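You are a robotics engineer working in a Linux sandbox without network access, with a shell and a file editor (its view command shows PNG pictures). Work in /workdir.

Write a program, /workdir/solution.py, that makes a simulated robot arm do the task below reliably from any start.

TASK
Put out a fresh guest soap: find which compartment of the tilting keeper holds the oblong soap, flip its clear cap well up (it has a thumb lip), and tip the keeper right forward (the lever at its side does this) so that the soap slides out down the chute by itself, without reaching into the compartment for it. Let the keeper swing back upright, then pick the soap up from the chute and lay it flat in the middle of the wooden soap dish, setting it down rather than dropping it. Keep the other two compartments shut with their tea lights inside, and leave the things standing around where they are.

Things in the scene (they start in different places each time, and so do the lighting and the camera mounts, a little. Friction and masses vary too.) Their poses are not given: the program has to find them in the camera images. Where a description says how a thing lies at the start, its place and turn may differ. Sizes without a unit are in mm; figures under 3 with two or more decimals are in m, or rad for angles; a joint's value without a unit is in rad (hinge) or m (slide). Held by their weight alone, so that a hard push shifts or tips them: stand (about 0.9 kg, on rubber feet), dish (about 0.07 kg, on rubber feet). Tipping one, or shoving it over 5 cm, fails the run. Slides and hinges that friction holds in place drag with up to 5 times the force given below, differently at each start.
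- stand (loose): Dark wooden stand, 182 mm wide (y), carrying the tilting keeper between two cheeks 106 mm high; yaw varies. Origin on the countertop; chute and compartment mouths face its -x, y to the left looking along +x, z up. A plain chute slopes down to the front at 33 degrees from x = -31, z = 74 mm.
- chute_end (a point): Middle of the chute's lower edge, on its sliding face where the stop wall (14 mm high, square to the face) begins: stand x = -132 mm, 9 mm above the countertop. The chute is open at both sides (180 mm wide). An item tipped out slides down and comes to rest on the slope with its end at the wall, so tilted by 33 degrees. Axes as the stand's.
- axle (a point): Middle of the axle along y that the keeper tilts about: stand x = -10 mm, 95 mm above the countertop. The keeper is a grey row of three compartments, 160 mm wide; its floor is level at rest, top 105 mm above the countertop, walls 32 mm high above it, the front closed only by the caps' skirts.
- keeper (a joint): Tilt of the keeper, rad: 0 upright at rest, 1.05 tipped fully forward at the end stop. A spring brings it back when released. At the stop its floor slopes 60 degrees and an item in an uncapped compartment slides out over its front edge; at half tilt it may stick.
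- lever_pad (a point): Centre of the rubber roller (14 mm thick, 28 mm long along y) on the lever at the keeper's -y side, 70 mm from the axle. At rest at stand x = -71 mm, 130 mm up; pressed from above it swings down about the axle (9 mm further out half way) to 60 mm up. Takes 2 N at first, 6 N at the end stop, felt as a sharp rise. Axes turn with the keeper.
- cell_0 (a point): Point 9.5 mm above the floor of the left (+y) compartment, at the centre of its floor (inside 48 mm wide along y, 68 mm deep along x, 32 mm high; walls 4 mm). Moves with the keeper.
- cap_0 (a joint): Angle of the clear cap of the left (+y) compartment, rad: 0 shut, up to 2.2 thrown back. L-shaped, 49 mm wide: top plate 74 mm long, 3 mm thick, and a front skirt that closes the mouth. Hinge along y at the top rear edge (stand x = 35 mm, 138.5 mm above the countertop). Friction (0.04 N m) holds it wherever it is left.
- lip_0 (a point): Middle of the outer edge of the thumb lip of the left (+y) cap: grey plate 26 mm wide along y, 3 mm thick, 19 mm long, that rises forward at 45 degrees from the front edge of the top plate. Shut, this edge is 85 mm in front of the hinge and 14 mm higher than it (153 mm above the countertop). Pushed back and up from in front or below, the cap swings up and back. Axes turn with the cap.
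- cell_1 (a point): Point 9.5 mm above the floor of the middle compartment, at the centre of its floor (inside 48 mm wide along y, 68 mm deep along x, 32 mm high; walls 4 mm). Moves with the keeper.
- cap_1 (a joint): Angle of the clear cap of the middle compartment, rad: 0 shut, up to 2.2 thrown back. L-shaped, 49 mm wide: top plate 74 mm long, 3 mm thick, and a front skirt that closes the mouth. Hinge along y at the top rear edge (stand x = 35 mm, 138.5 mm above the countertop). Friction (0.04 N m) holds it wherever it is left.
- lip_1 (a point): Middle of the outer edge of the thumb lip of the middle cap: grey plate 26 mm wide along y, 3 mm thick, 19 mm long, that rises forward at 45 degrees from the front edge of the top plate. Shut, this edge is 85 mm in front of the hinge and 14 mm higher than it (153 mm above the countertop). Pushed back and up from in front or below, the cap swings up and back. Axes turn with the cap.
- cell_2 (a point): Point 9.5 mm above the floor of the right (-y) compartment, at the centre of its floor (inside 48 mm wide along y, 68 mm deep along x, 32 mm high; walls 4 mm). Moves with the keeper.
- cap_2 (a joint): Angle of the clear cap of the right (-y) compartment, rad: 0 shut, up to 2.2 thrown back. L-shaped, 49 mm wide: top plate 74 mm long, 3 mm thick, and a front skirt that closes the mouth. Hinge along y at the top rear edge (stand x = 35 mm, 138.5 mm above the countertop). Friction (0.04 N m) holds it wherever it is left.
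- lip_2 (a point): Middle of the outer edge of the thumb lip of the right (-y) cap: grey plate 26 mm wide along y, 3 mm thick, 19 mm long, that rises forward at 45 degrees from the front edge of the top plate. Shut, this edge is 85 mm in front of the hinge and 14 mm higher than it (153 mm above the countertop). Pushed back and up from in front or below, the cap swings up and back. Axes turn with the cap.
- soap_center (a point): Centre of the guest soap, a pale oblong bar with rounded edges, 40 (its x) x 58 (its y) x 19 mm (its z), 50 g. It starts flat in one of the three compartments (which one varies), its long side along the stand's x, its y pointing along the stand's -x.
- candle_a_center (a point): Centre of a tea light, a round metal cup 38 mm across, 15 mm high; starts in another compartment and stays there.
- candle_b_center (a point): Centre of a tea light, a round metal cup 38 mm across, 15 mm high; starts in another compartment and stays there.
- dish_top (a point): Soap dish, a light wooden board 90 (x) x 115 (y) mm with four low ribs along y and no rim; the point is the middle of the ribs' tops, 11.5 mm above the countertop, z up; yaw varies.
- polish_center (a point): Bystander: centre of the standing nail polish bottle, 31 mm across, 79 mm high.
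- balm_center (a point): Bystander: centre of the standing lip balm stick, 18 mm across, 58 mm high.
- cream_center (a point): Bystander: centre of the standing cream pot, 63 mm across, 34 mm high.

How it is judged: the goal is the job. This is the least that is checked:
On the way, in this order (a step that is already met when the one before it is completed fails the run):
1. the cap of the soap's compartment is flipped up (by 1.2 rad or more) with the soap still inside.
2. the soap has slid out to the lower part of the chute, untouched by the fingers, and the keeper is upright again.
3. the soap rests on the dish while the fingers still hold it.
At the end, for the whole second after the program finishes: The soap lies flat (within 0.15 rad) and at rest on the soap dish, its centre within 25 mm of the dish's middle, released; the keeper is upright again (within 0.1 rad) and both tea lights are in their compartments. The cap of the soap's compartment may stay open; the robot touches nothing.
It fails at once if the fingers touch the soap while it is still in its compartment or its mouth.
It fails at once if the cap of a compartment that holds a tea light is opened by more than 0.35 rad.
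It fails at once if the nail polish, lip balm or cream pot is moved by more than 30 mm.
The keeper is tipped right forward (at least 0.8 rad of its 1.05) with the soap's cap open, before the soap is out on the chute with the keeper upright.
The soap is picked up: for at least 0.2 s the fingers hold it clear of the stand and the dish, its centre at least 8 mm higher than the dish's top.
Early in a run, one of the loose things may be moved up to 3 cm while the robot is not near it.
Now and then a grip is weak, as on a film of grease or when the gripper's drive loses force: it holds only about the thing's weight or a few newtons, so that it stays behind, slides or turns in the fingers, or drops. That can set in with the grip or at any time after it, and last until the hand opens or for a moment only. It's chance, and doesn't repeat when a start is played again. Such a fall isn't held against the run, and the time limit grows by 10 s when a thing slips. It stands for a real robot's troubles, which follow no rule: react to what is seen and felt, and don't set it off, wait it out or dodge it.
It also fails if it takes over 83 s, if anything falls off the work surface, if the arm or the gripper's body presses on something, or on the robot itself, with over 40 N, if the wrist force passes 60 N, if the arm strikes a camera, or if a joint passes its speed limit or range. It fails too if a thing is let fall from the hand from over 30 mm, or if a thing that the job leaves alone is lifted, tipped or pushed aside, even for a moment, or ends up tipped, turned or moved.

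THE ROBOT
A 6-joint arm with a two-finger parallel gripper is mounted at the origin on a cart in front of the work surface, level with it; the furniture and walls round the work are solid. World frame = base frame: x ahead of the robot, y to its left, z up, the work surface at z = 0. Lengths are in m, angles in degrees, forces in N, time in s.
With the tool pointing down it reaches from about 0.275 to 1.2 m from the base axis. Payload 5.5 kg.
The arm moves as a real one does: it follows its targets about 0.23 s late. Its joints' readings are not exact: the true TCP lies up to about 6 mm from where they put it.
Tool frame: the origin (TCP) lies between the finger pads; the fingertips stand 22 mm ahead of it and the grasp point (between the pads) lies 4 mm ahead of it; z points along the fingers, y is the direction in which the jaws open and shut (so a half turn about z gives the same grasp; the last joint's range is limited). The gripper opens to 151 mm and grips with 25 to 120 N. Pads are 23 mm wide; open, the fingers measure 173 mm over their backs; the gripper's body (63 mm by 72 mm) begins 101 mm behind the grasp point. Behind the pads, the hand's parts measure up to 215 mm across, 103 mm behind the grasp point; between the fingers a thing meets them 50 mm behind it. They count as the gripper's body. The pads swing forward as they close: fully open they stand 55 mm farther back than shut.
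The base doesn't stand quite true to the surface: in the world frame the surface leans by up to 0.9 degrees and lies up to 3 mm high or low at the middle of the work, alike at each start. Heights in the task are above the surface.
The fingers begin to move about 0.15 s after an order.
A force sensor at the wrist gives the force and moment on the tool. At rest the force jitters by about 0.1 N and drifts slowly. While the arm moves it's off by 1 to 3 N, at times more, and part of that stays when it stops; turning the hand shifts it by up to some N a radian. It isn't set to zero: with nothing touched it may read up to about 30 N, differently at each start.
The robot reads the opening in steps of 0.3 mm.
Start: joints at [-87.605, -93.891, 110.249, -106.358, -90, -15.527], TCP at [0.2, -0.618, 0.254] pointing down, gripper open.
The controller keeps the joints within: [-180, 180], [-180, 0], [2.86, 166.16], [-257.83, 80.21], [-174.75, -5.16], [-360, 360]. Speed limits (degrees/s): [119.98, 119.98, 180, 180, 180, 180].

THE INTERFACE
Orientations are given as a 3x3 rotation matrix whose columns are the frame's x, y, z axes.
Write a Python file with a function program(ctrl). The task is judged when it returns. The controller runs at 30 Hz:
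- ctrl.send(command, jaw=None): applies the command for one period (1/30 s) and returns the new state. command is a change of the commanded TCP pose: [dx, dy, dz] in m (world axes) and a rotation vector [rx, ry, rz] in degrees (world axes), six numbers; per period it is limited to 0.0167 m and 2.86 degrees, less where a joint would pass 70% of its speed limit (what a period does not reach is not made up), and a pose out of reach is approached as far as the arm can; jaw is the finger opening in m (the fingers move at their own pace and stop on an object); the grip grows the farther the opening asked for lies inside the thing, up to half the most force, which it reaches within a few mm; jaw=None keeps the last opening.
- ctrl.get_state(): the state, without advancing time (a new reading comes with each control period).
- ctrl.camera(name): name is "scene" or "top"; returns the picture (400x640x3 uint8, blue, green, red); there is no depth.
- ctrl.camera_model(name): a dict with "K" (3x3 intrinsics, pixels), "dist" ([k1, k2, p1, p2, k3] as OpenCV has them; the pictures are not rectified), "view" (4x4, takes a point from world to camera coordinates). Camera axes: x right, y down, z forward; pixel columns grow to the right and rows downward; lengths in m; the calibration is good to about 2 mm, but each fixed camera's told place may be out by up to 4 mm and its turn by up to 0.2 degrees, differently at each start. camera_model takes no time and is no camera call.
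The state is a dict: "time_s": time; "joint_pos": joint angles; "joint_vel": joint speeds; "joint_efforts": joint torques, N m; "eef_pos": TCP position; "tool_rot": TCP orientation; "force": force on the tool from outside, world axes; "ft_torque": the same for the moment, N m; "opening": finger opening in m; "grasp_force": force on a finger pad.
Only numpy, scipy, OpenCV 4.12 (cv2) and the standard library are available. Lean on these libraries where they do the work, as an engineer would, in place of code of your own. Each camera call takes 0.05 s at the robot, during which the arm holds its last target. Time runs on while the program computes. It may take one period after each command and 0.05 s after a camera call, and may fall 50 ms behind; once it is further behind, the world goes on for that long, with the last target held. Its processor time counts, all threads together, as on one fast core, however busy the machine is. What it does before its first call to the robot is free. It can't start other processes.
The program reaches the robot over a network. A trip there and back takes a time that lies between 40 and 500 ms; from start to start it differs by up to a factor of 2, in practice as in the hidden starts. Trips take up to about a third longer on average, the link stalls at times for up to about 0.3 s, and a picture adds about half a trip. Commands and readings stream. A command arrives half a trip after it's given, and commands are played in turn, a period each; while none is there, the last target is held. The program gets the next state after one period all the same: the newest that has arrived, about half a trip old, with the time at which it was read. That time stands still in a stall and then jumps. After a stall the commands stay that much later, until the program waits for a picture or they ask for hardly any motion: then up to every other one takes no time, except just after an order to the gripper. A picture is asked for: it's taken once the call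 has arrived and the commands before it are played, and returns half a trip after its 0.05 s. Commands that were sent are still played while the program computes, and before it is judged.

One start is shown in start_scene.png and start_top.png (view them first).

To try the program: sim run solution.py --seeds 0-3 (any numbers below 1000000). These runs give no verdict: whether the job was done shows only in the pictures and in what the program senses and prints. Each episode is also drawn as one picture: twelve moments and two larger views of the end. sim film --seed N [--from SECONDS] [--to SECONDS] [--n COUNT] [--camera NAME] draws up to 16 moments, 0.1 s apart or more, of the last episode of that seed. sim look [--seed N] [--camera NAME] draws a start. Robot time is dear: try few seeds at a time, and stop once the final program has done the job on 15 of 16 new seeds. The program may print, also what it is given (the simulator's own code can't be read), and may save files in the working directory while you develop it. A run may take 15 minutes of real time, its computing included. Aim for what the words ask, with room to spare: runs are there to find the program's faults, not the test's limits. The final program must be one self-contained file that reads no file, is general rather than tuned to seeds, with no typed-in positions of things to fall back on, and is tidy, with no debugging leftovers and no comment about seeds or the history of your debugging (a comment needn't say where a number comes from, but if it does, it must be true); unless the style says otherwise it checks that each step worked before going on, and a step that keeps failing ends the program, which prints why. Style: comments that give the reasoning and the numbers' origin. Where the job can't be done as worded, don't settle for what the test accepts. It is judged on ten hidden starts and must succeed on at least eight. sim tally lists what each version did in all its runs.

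View /workdir/start_scene.png

View /workdir/start_top.png

```bash
cd /workdir; ls -la; sim --help; nproc; python3 -c "import cv2,scipy,numpy;print(cv2.__version__,scipy.__version__,numpy.__version__)"
```

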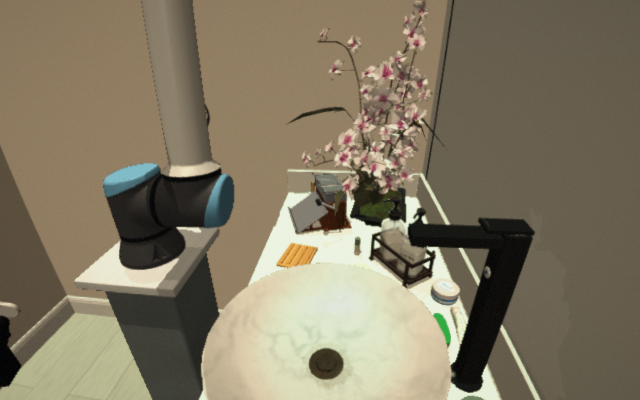

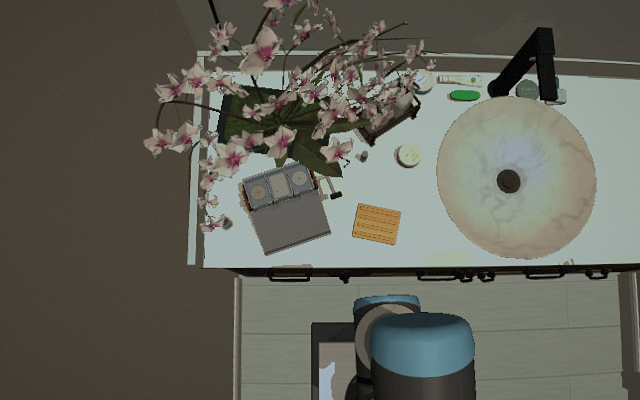

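```text
total 748
drwxr-xr-x  3 agent agent   4096 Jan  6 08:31 .
drwxr-xr-x 23 root  root    4096 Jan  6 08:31 ..
drwxr-xr-x  2 agent agent   4096 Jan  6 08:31 pics
-rw-r--r--  1 agent agent 357817 Jan  1  1970 start_scene.png
-rw-r--r--  1 agent agent 390667 Jan  1  1970 start_top.png
usage: sim [-h] {run,look,film,tally} ...

positional arguments:
  {run,look,film,tally}

options:
  -h, --help            show this help message and exit
4
4.12.0 1.16.1 2.3.5
```

```bash
cd /workdir; sim run --help; sim look --help; sim film --help; sim tally --help; ls pics
python3 -c "
import cv2
a=cv2.imread('start_top.png');cv2.imwrite('/tmp/a.png',cv2.resize(a[120:280,190:450],None,fx=5,fy=5,interpolation=cv2.INTER_CUBIC))
a=cv2.imread('start_scene.png');cv2.imwrite('/tmp/b.png',cv2.resize(a[150:290,240:440],None,fx=6,fy=6,interpolation=cv2.INTER_CUBIC))"
```

View /tmp/a.png

View /tmp/b.png

```text
usage: sim run [-h] [--seeds SEEDS] [--film] program

positional arguments:
  program

options:
  -h, --help     show this help message and exit
  --seeds SEEDS
  --film
usage: sim look [-h] [--seed SEED] [--camera CAMERA]

options:
  -h, --help       show this help message and exit
  --seed SEED
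  --camera CAMERA
usage: sim film [-h] [--seed SEED] [--from START] [--to STOP] [--n N]
                [--camera CAMERA]

options:
  -h, --help       show this help message and exit
  --seed SEED
  --from START
  --to STOP
  --n N
  --camera CAMERA
usage: sim tally [-h] [program]

positional arguments:
  program

options:
  -h, --help  show this help message and exit
```

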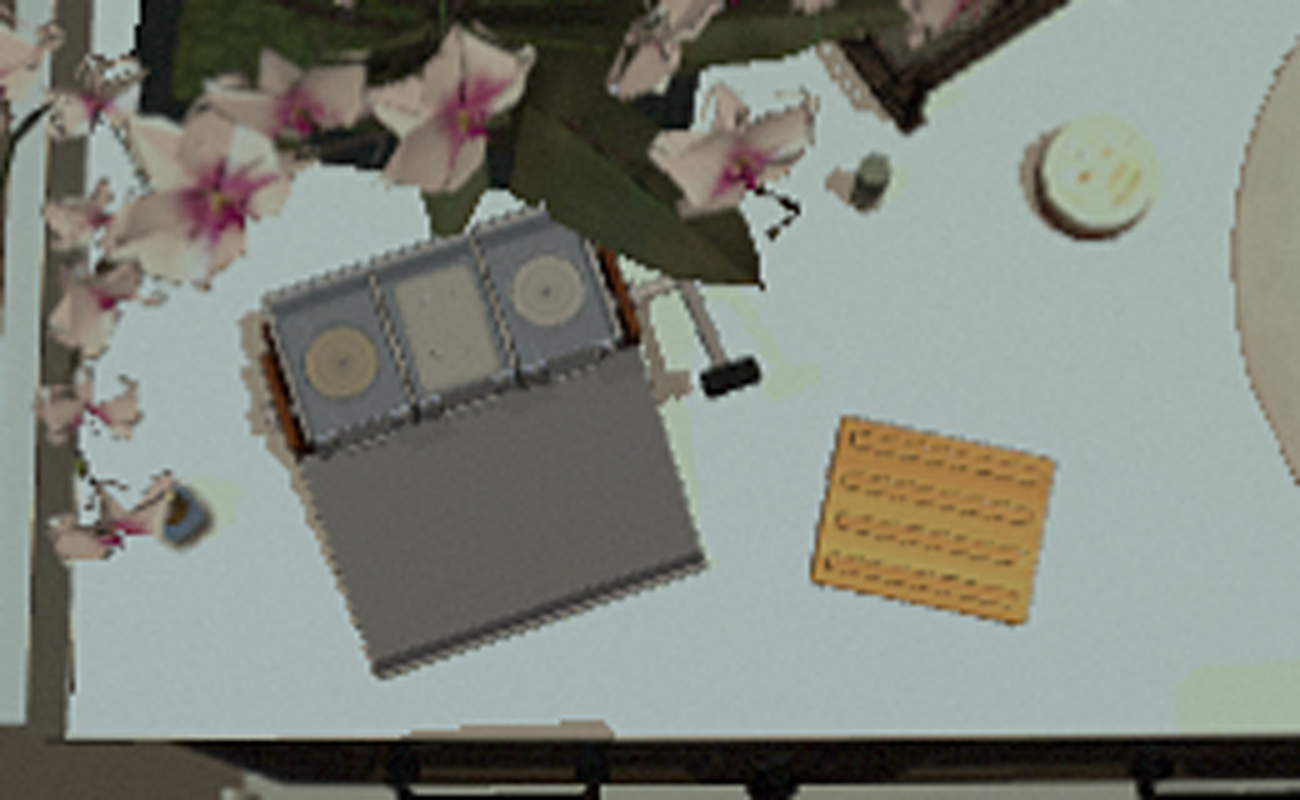

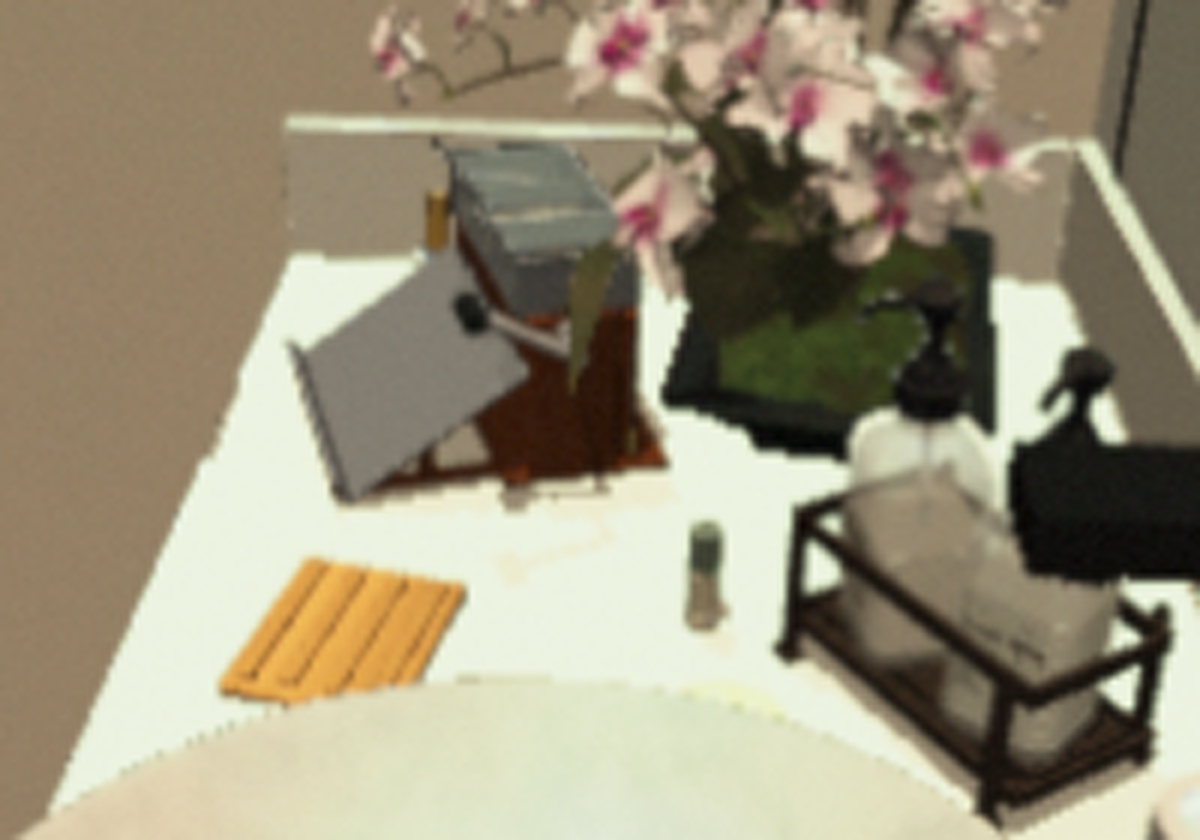

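```bash
cd /workdir; mkdir -p dev data; cat > dev/grab.py <<'E'
import numpy as np, cv2, pickle, time, os
def program(ctrl):
    s=ctrl.get_state(); print(s)
    d={'state':s}
    for n in ('top','scene'):
        d[n]=ctrl.camera(n); d[n+'_m']=ctrl.camera_model(n); print(n,d[n+'_m'], ctrl.get_state()['time_s'])
    pickle.dump(d,open('/workdir/data/g_%d.pkl'%int(time.time()*1000),'wb'))
E
time sim run dev/grab.py --seeds 0-1; time sim look --seed 2; sim look --seed 2 --camera top; ls pics data
```

```text
seed 0: ran (1.92 s)
  peaks (forces smoothed over 0.04 s; joint_speed as a share of its limit): {'wrist_N': 0.05, 'joint_speed': 0.0}
  printed:
    {'time_s': 0.0, 'joint_pos': array([ -87.60591243,  -93.89095638,  110.24981961, -106.35790692,
            -90.00014127,  -15.52892349]), 'joint_vel': array([ 0.002775  , -0.0058377 , -0.04631657, -0.00484218, -0.03903012,
            0.00118132]), 'joint_efforts': array([-2.69717247e-02, -4.06425819e+01, -4.71150342e+01, -4.54906229e+00,
           -3.22353305e-02,  1.70088268e-02]), 'eef_pos': array([ 0.20000854, -0.61846571,  0.25399939]), 'tool_rot': array([[ 3.07738771e-01, -9.51470887e-01, -3.16063770e-06],
           [-9.51470887e-01, -3.07738771e-01,  1.65732274e-05],
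           [-1.67415941e-05, -2.09296988e-06, -1.00000000e+00]]), 'force': array([  5.09961617,   9.67509938, -16.19773013]), 'ft_torque': array([ 0.3273686 , -0.01640811,  0.09429668]), 'grasp_force': 0.0, 'opening': 0.150876}
    top {'K': array([[549.72343412,   0.        , 318.47678157],
           [  0.        , 549.72343412, 198.76299873],
           [  0.        ,   0.        ,   1.        ]]), 'dist': array([-0.15389521,  0.        ,  0.        ,  0.        ,  0.        ]), 'view': array([[ 0.00390809, -0.99990473,  0.0132388 ,  0.18877596],
           [-0.97920818, -0.00651167, -0.2027534 ,  0.53597036],
           [ 0.20282029, -0.01217116, -0.97914033,  1.32220614],
           [ 0.        ,  0.        ,  0.        ,  1.        ]])} 0.2083
    scene {'K': array([[311.17420725,   0.        , 323.35361858],
           [  0.        , 311.17420725, 198.18078793],
           [  0.        ,   0.        ,   1.        ]]), 'dist': array([-0.05838351,  0.        ,  0.        ,  0.        ,  0.        ]), 'view': array([[ 0.99689557,  0.07721668, -0.01538853, -0.50573077],
           [ 0.02134928, -0.45322288, -0.89114153,  0.16701996],
           [-0.07578543,  0.88804651, -0.4534644 ,  0.94950565],
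           [ 0.        ,  0.        ,  0.        ,  1.        ]])} 0.5417
seed 1: ran (1.73 s)
  peaks (forces smoothed over 0.04 s; joint_speed as a share of its limit): {'wrist_N': 0.05, 'joint_speed': 0.0}
  printed:
    {'time_s': 0.0, 'joint_pos': array([ -87.60509823,  -93.8902102 ,  110.24868413, -106.35871737,
            -89.99991126,  -15.52676988]), 'joint_vel': array([-0.02764124,  0.01560363, -0.03982931,  0.01163314,  0.04560879,
            0.03955963]), 'joint_efforts': array([-1.78460368e-02, -4.06977649e+01, -4.70942062e+01, -4.54281276e+00,
            1.42671439e-02,  3.93642663e-02]), 'eef_pos': array([ 0.20001955, -0.61847975,  0.25400616]), 'tool_rot': array([[ 3.07716528e-01, -9.51478081e-01,  1.72491316e-06],
           [-9.51478081e-01, -3.07716528e-01, -4.18037390e-06],
           [ 4.50831842e-06, -3.54846923e-07, -1.00000000e+00]]), 'force': array([ 1.40587159, -9.31364959, -4.17923462]), 'ft_torque': array([0.03255071, 0.00087556, 0.02387942]), 'grasp_force': 0.0, 'opening': 0.150876}
    top {'K': array([[549.72343412,   0.        , 318.47678157],
           [  0.        , 549.72343412, 198.76299873],
           [  0.        ,   0.        ,   1.        ]]), 'dist': array([-0.15389521,  0.        ,  0.        ,  0.        ,  0.        ]), 'view': array([[-0.0192434 , -0.99969866,  0.01524095,  0.18046699],
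           [-0.98373941,  0.01620925, -0.17886878,  0.50087853],
           [ 0.17856783, -0.01843517, -0.98375489,  1.33285969],
           [ 0.        ,  0.        ,  0.        ,  1.        ]])} 0.15
    scene {'K': array([[311.17420725,   0.        , 323.35361858],
           [  0.        , 311.17420725, 198.18078793],
           [  0.        ,   0.        ,   1.        ]]), 'dist': array([-0.05838351,  0.        ,  0.        ,  0.        ,  0.        ]), 'view': array([[ 0.99785977,  0.06459152,  0.01018853, -0.5465201 ],
           [ 0.03882596, -0.45987903, -0.88713236,  0.16154467],
           [-0.05261574,  0.88562927, -0.46140262,  0.92612035],
           [ 0.        ,  0.        ,  0.        ,  1.        ]])} 0.3833
2 run
picture: /workdir/pics/look_1.png
picture: /workdir/pics/look_2.png
data:
g_1799224369346.pkl
g_1799224369672.pkl

pics:
look_1.png
look_2.png

real	0m9.285s
user	0m0.024s
sys	0m0.008s

real	0m5.543s
user	0m0.048s
sys	0m0.005s
```

```bash
cd /workdir; python3 -c "
import cv2
for i in (1,2): print(cv2.imread('pics/look_%d.png'%i).shape)"
for s in $(seq 0 23); do p=$(sim look --seed $s --camera top | sed 's/picture: //'); cp $p data/top_$s.png;  done; ls data | head -40
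```

View /workdir/pics/look_1.png

```text
(400, 640, 3)
(400, 640, 3)
g_1799224369346.pkl
g_1799224369672.pkl
top_0.png
top_1.png
top_10.png
top_11.png
top_12.png
top_13.png
top_14.png
top_15.png
top_16.png
top_17.png
top_18.png
top_19.png
top_2.png
top_20.png
top_21.png
top_22.png
top_23.png
top_3.png
top_4.png
top_5.png
top_6.png
top_7.png
top_8.png
top_9.png
```

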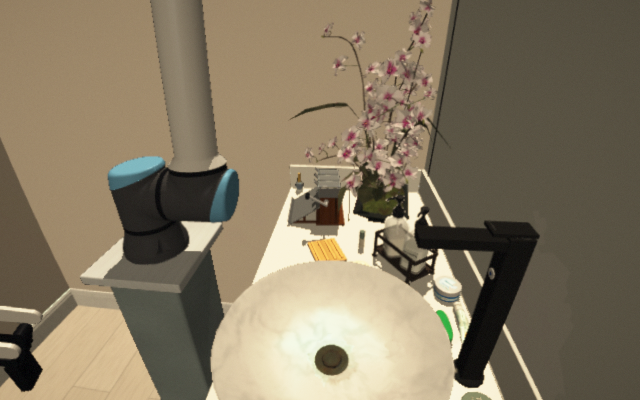

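```bash
cd /workdir; python3 -c "
import cv2,numpy as np
for k in range(2):
  t=[]
  for s in range(12*k,12*k+12):
    a=cv2.imread('data/top_%d.png'%s)[110:300,180:460]; a=cv2.resize(a,None,fx=2,fy=2,interpolation=cv2.INTER_CUBIC); cv2.putText(a,str(s),(5,25),0,0.8,(0,255,255),2); t.append(a)
  cv2.imwrite('/tmp/m%d.png'%k,np.vstack([np.hstack(t[i*3:i*3+3]) for i in range(4)]))"
```

View /tmp/m0.png

View /tmp/m1.png

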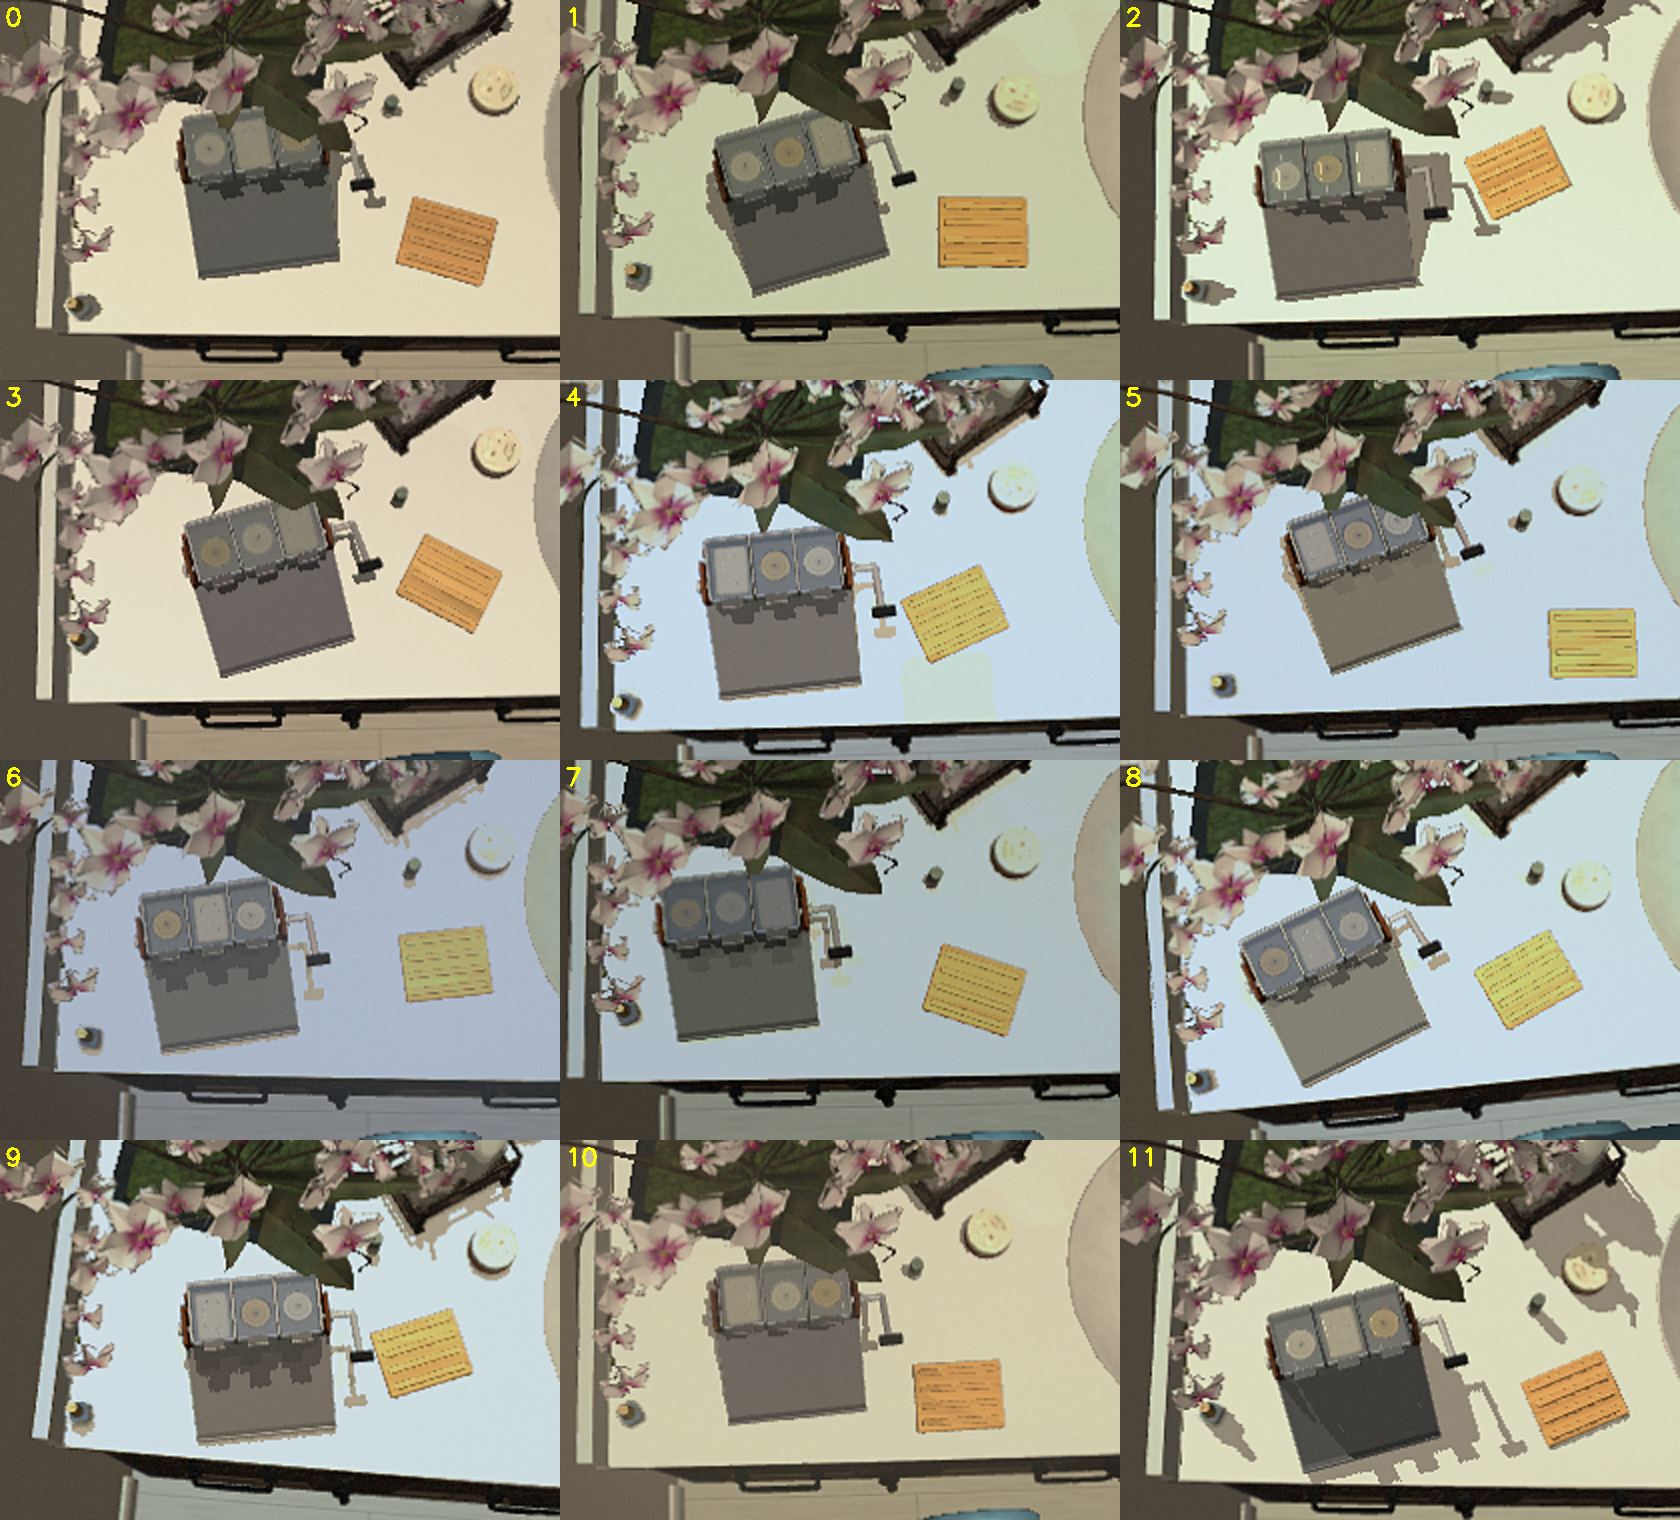

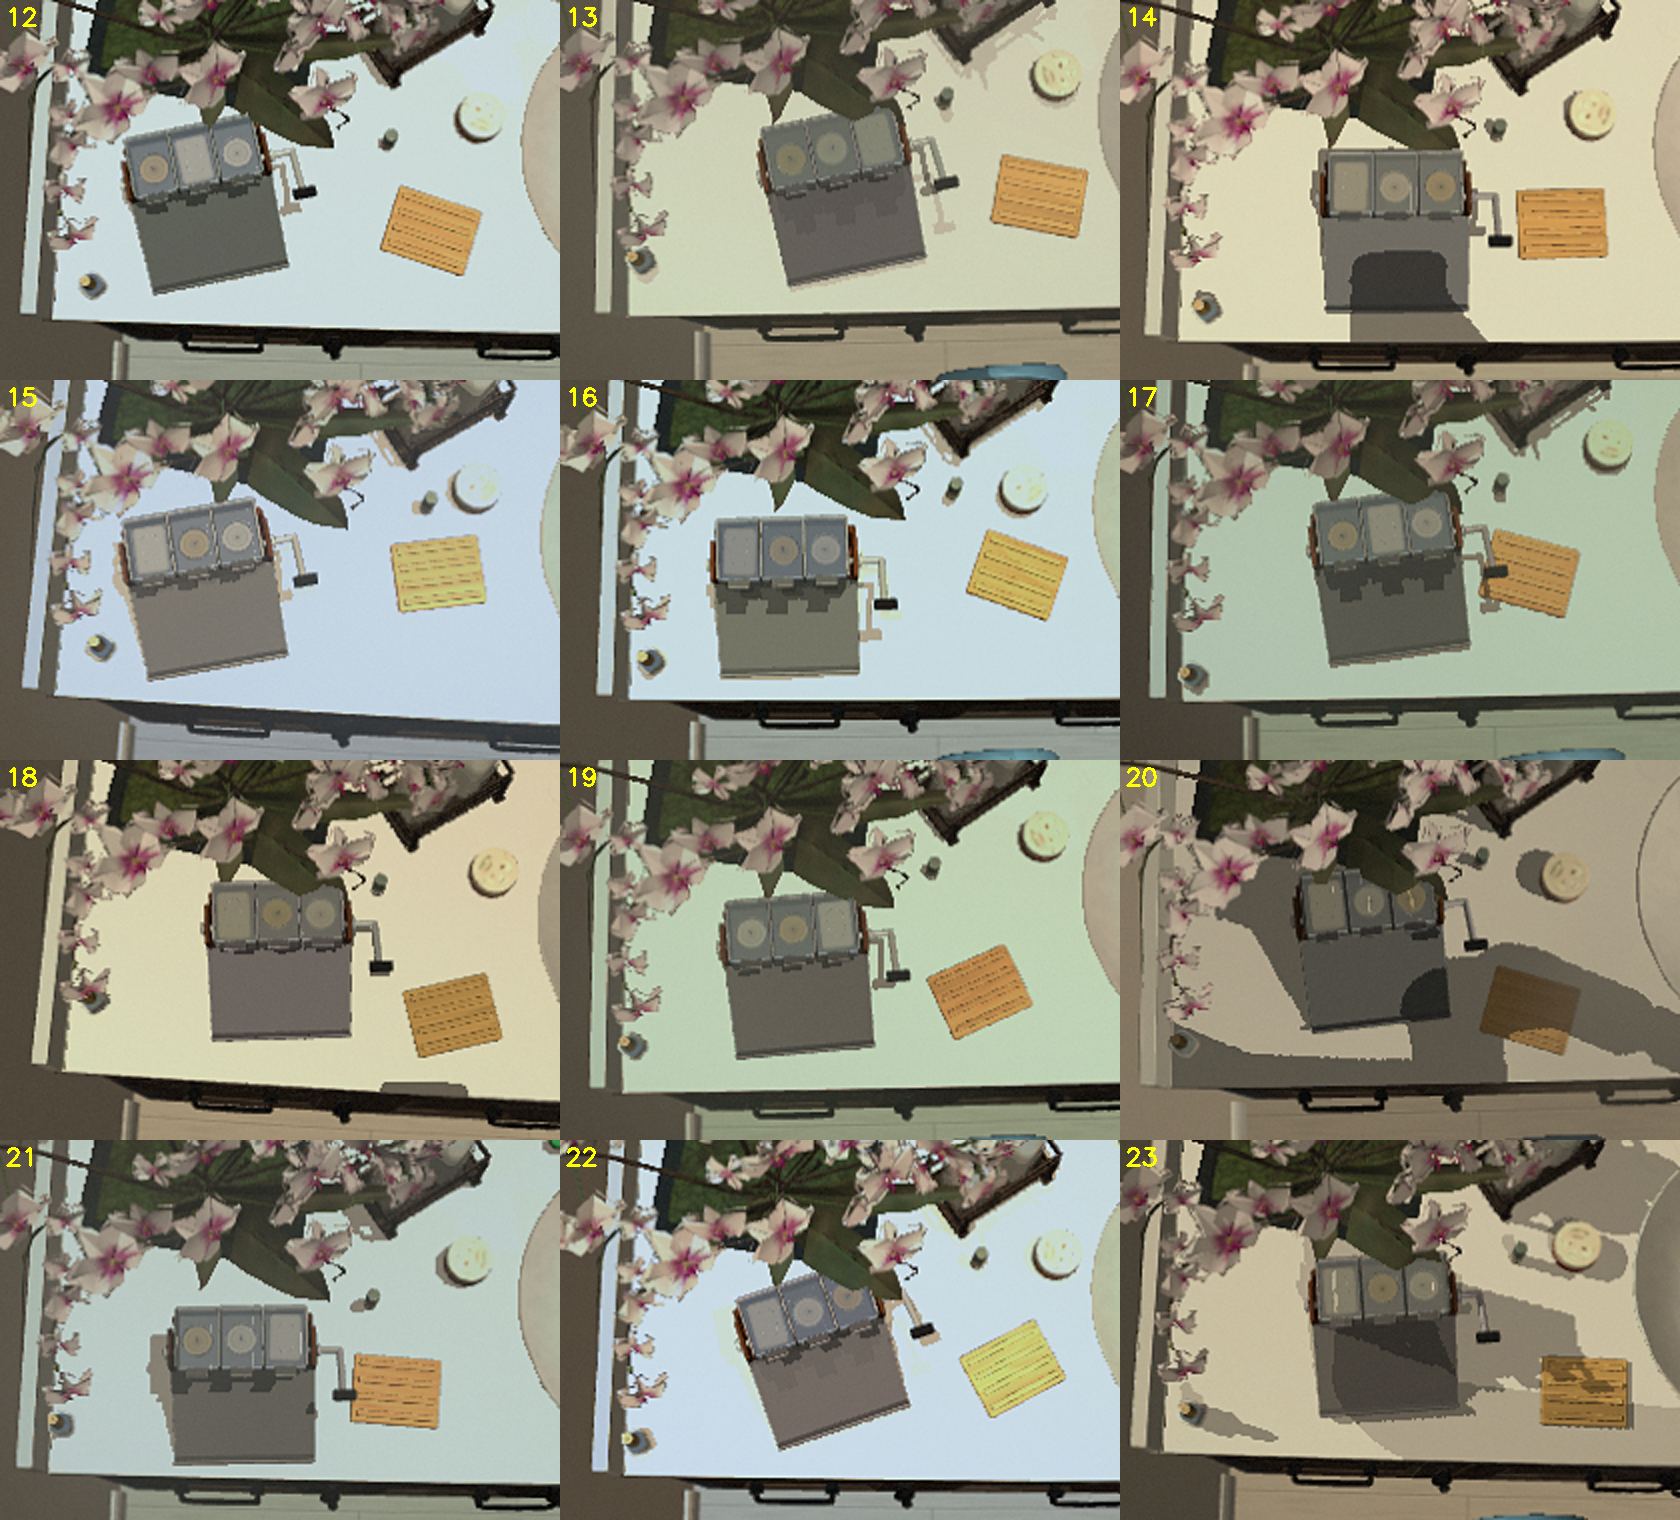

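```bash
cd /workdir; cat > dev/grab.py <<'E'
import pickle, time
def program(ctrl):
    d={}
    for n in ('top','scene'):
        d[n]=ctrl.camera(n); d[n+'_m']=ctrl.camera_model(n)
    f='/workdir/data/g_%d.pkl'%int(time.time()*1e6)
    pickle.dump(d,open(f,'wb')); print(f)
E
mv data/g_1799224369346.pkl data/a.pkl; mv data/g_1799224369672.pkl data/b.pkl
sim run dev/grab.py --seeds 2-23 > /tmp/o.txt; python3 - <<'E'
import re,os,pickle,numpy as np
t=open('/tmp/o.txt').read()
for s,f in re.findall(r'seed (\d+):.*?(/workdir/data/g_\d+.pkl)',t,re.S): os.rename(f,'data/s%s.pkl'%s)
for f in 'ab':
    d=pickle.load(open('data/%s.pkl'%f,'rb'))
    os.rename('data/%s.pkl'%f,'data/s%d.pkl'%(0 if d['top_m']['view'][0,0]>0 else 1))
E
grep ran /tmp/o.txt | tr '\n' ' '; ls data pics| tr '\n' ' '
cat > dev/u.py <<'E'
import pickle,numpy as np,cv2
def load(s): return pickle.load(open('/workdir/data/s%d.pkl'%s,'rb'))
def ray(m,uv):
    n=cv2.undistortPoints(np.array([[uv]],float),m['K'],m['dist'])[0,0]
    R=m['view'][:3,:3];c=-R.T@m['view'][:3,3]
    d=R.T@np.r_[n,1];return c,d/np.linalg.norm(d)
def tri(d,a,b):
    A=np.zeros((3,3));B=np.zeros(3);rs=[ray(d['top_m'],a),ray(d['scene_m'],b)]
    for c,v in rs:
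        P=np.eye(3)-np.outer(v,v);A+=P;B+=P@c
    p=np.linalg.solve(A,B);return p.round(4),round(np.linalg.norm(np.cross(p-rs[0][0],rs[0][1])),4)
def onz(m,uv,z):
    c,v=ray(m,uv);return (c+v*(z-c[2])/v[2]).round(4)
def zoom(img,x0,y0,x1,y1,k):
    a=cv2.resize(img[y0:y1,x0:x1],None,fx=k,fy=k,interpolation=cv2.INTER_CUBIC)
    for x in range(-(-x0//20)*20,x1,20):
        X=int((x-x0+.5)*k);cv2.line(a,(X,0),(X,8),(0,255,255));cv2.putText(a,str(x),(X-12,20),0,.4,(0,255,255))
    for y in range(-(-y0//20)*20,y1,20):
        Y=int((y-y0+.5)*k);cv2.line(a,(0,Y),(8,Y),(0,255,255));cv2.putText(a,str(y),(10,Y+4),0,.4,(0,255,255))
    return a
E
cd dev; python3 -c "
from u import *
d=load(16)
cv2.imwrite('/tmp/a.png',zoom(d['top'],120,0,460,290,4));cv2.imwrite('/tmp/b.png',zoom(d['scene'],230,0,480,290,5))"
```

View /tmp/a.png

View /tmp/b.png

```text
seed 2: ran (1.92 s) seed 3: ran (1.72 s) seed 4: ran (1.77 s) seed 5: ran (2.1 s) seed 6: ran (1.89 s) seed 7: ran (1.71 s) seed 8: ran (1.68 s) seed 9: ran (1.87 s) seed 10: ran (1.79 s) seed 11: ran (1.68 s) seed 12: ran (1.7 s) seed 13: ran (1.73 s) seed 14: ran (1.78 s) seed 15: ran (1.79 s) seed 16: ran (1.88 s) seed 17: ran (1.82 s) seed 18: ran (1.79 s) seed 19: ran (1.97 s) seed 20: ran (1.92 s) seed 21: ran (1.75 s) seed 22: ran (1.94 s) seed 23: ran (1.75 s) data: s0.pkl s1.pkl s10.pkl s11.pkl s12.pkl s13.pkl s14.pkl s15.pkl s16.pkl s17.pkl s18.pkl s19.pkl s2.pkl s20.pkl s21.pkl s22.pkl s23.pkl s3.pkl s4.pkl s5.pkl s6.pkl s7.pkl s8.pkl s9.pkl top_0.png top_1.png top_10.png top_11.png top_12.png top_13.png top_14.png top_15.png top_16.png top_17.png top_18.png top_19.png top_2.png top_20.png top_21.png top_22.png top_23.png top_3.png top_4.png top_5.png top_6.png top_7.png top_8.png top_9.png  pics: look_1.png look_10.png look_11.png look_12.png look_13.png look_14.png look_15.png look_16.png look_17.png look_18.png look_19.png look_2.png look_20.png look_21.png look_22.png look_23.png look_24.png look_25.png look_26.png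 look_3.png look_4.png look_5.png look_6.png look_7.png look_8.png look_9.png
```

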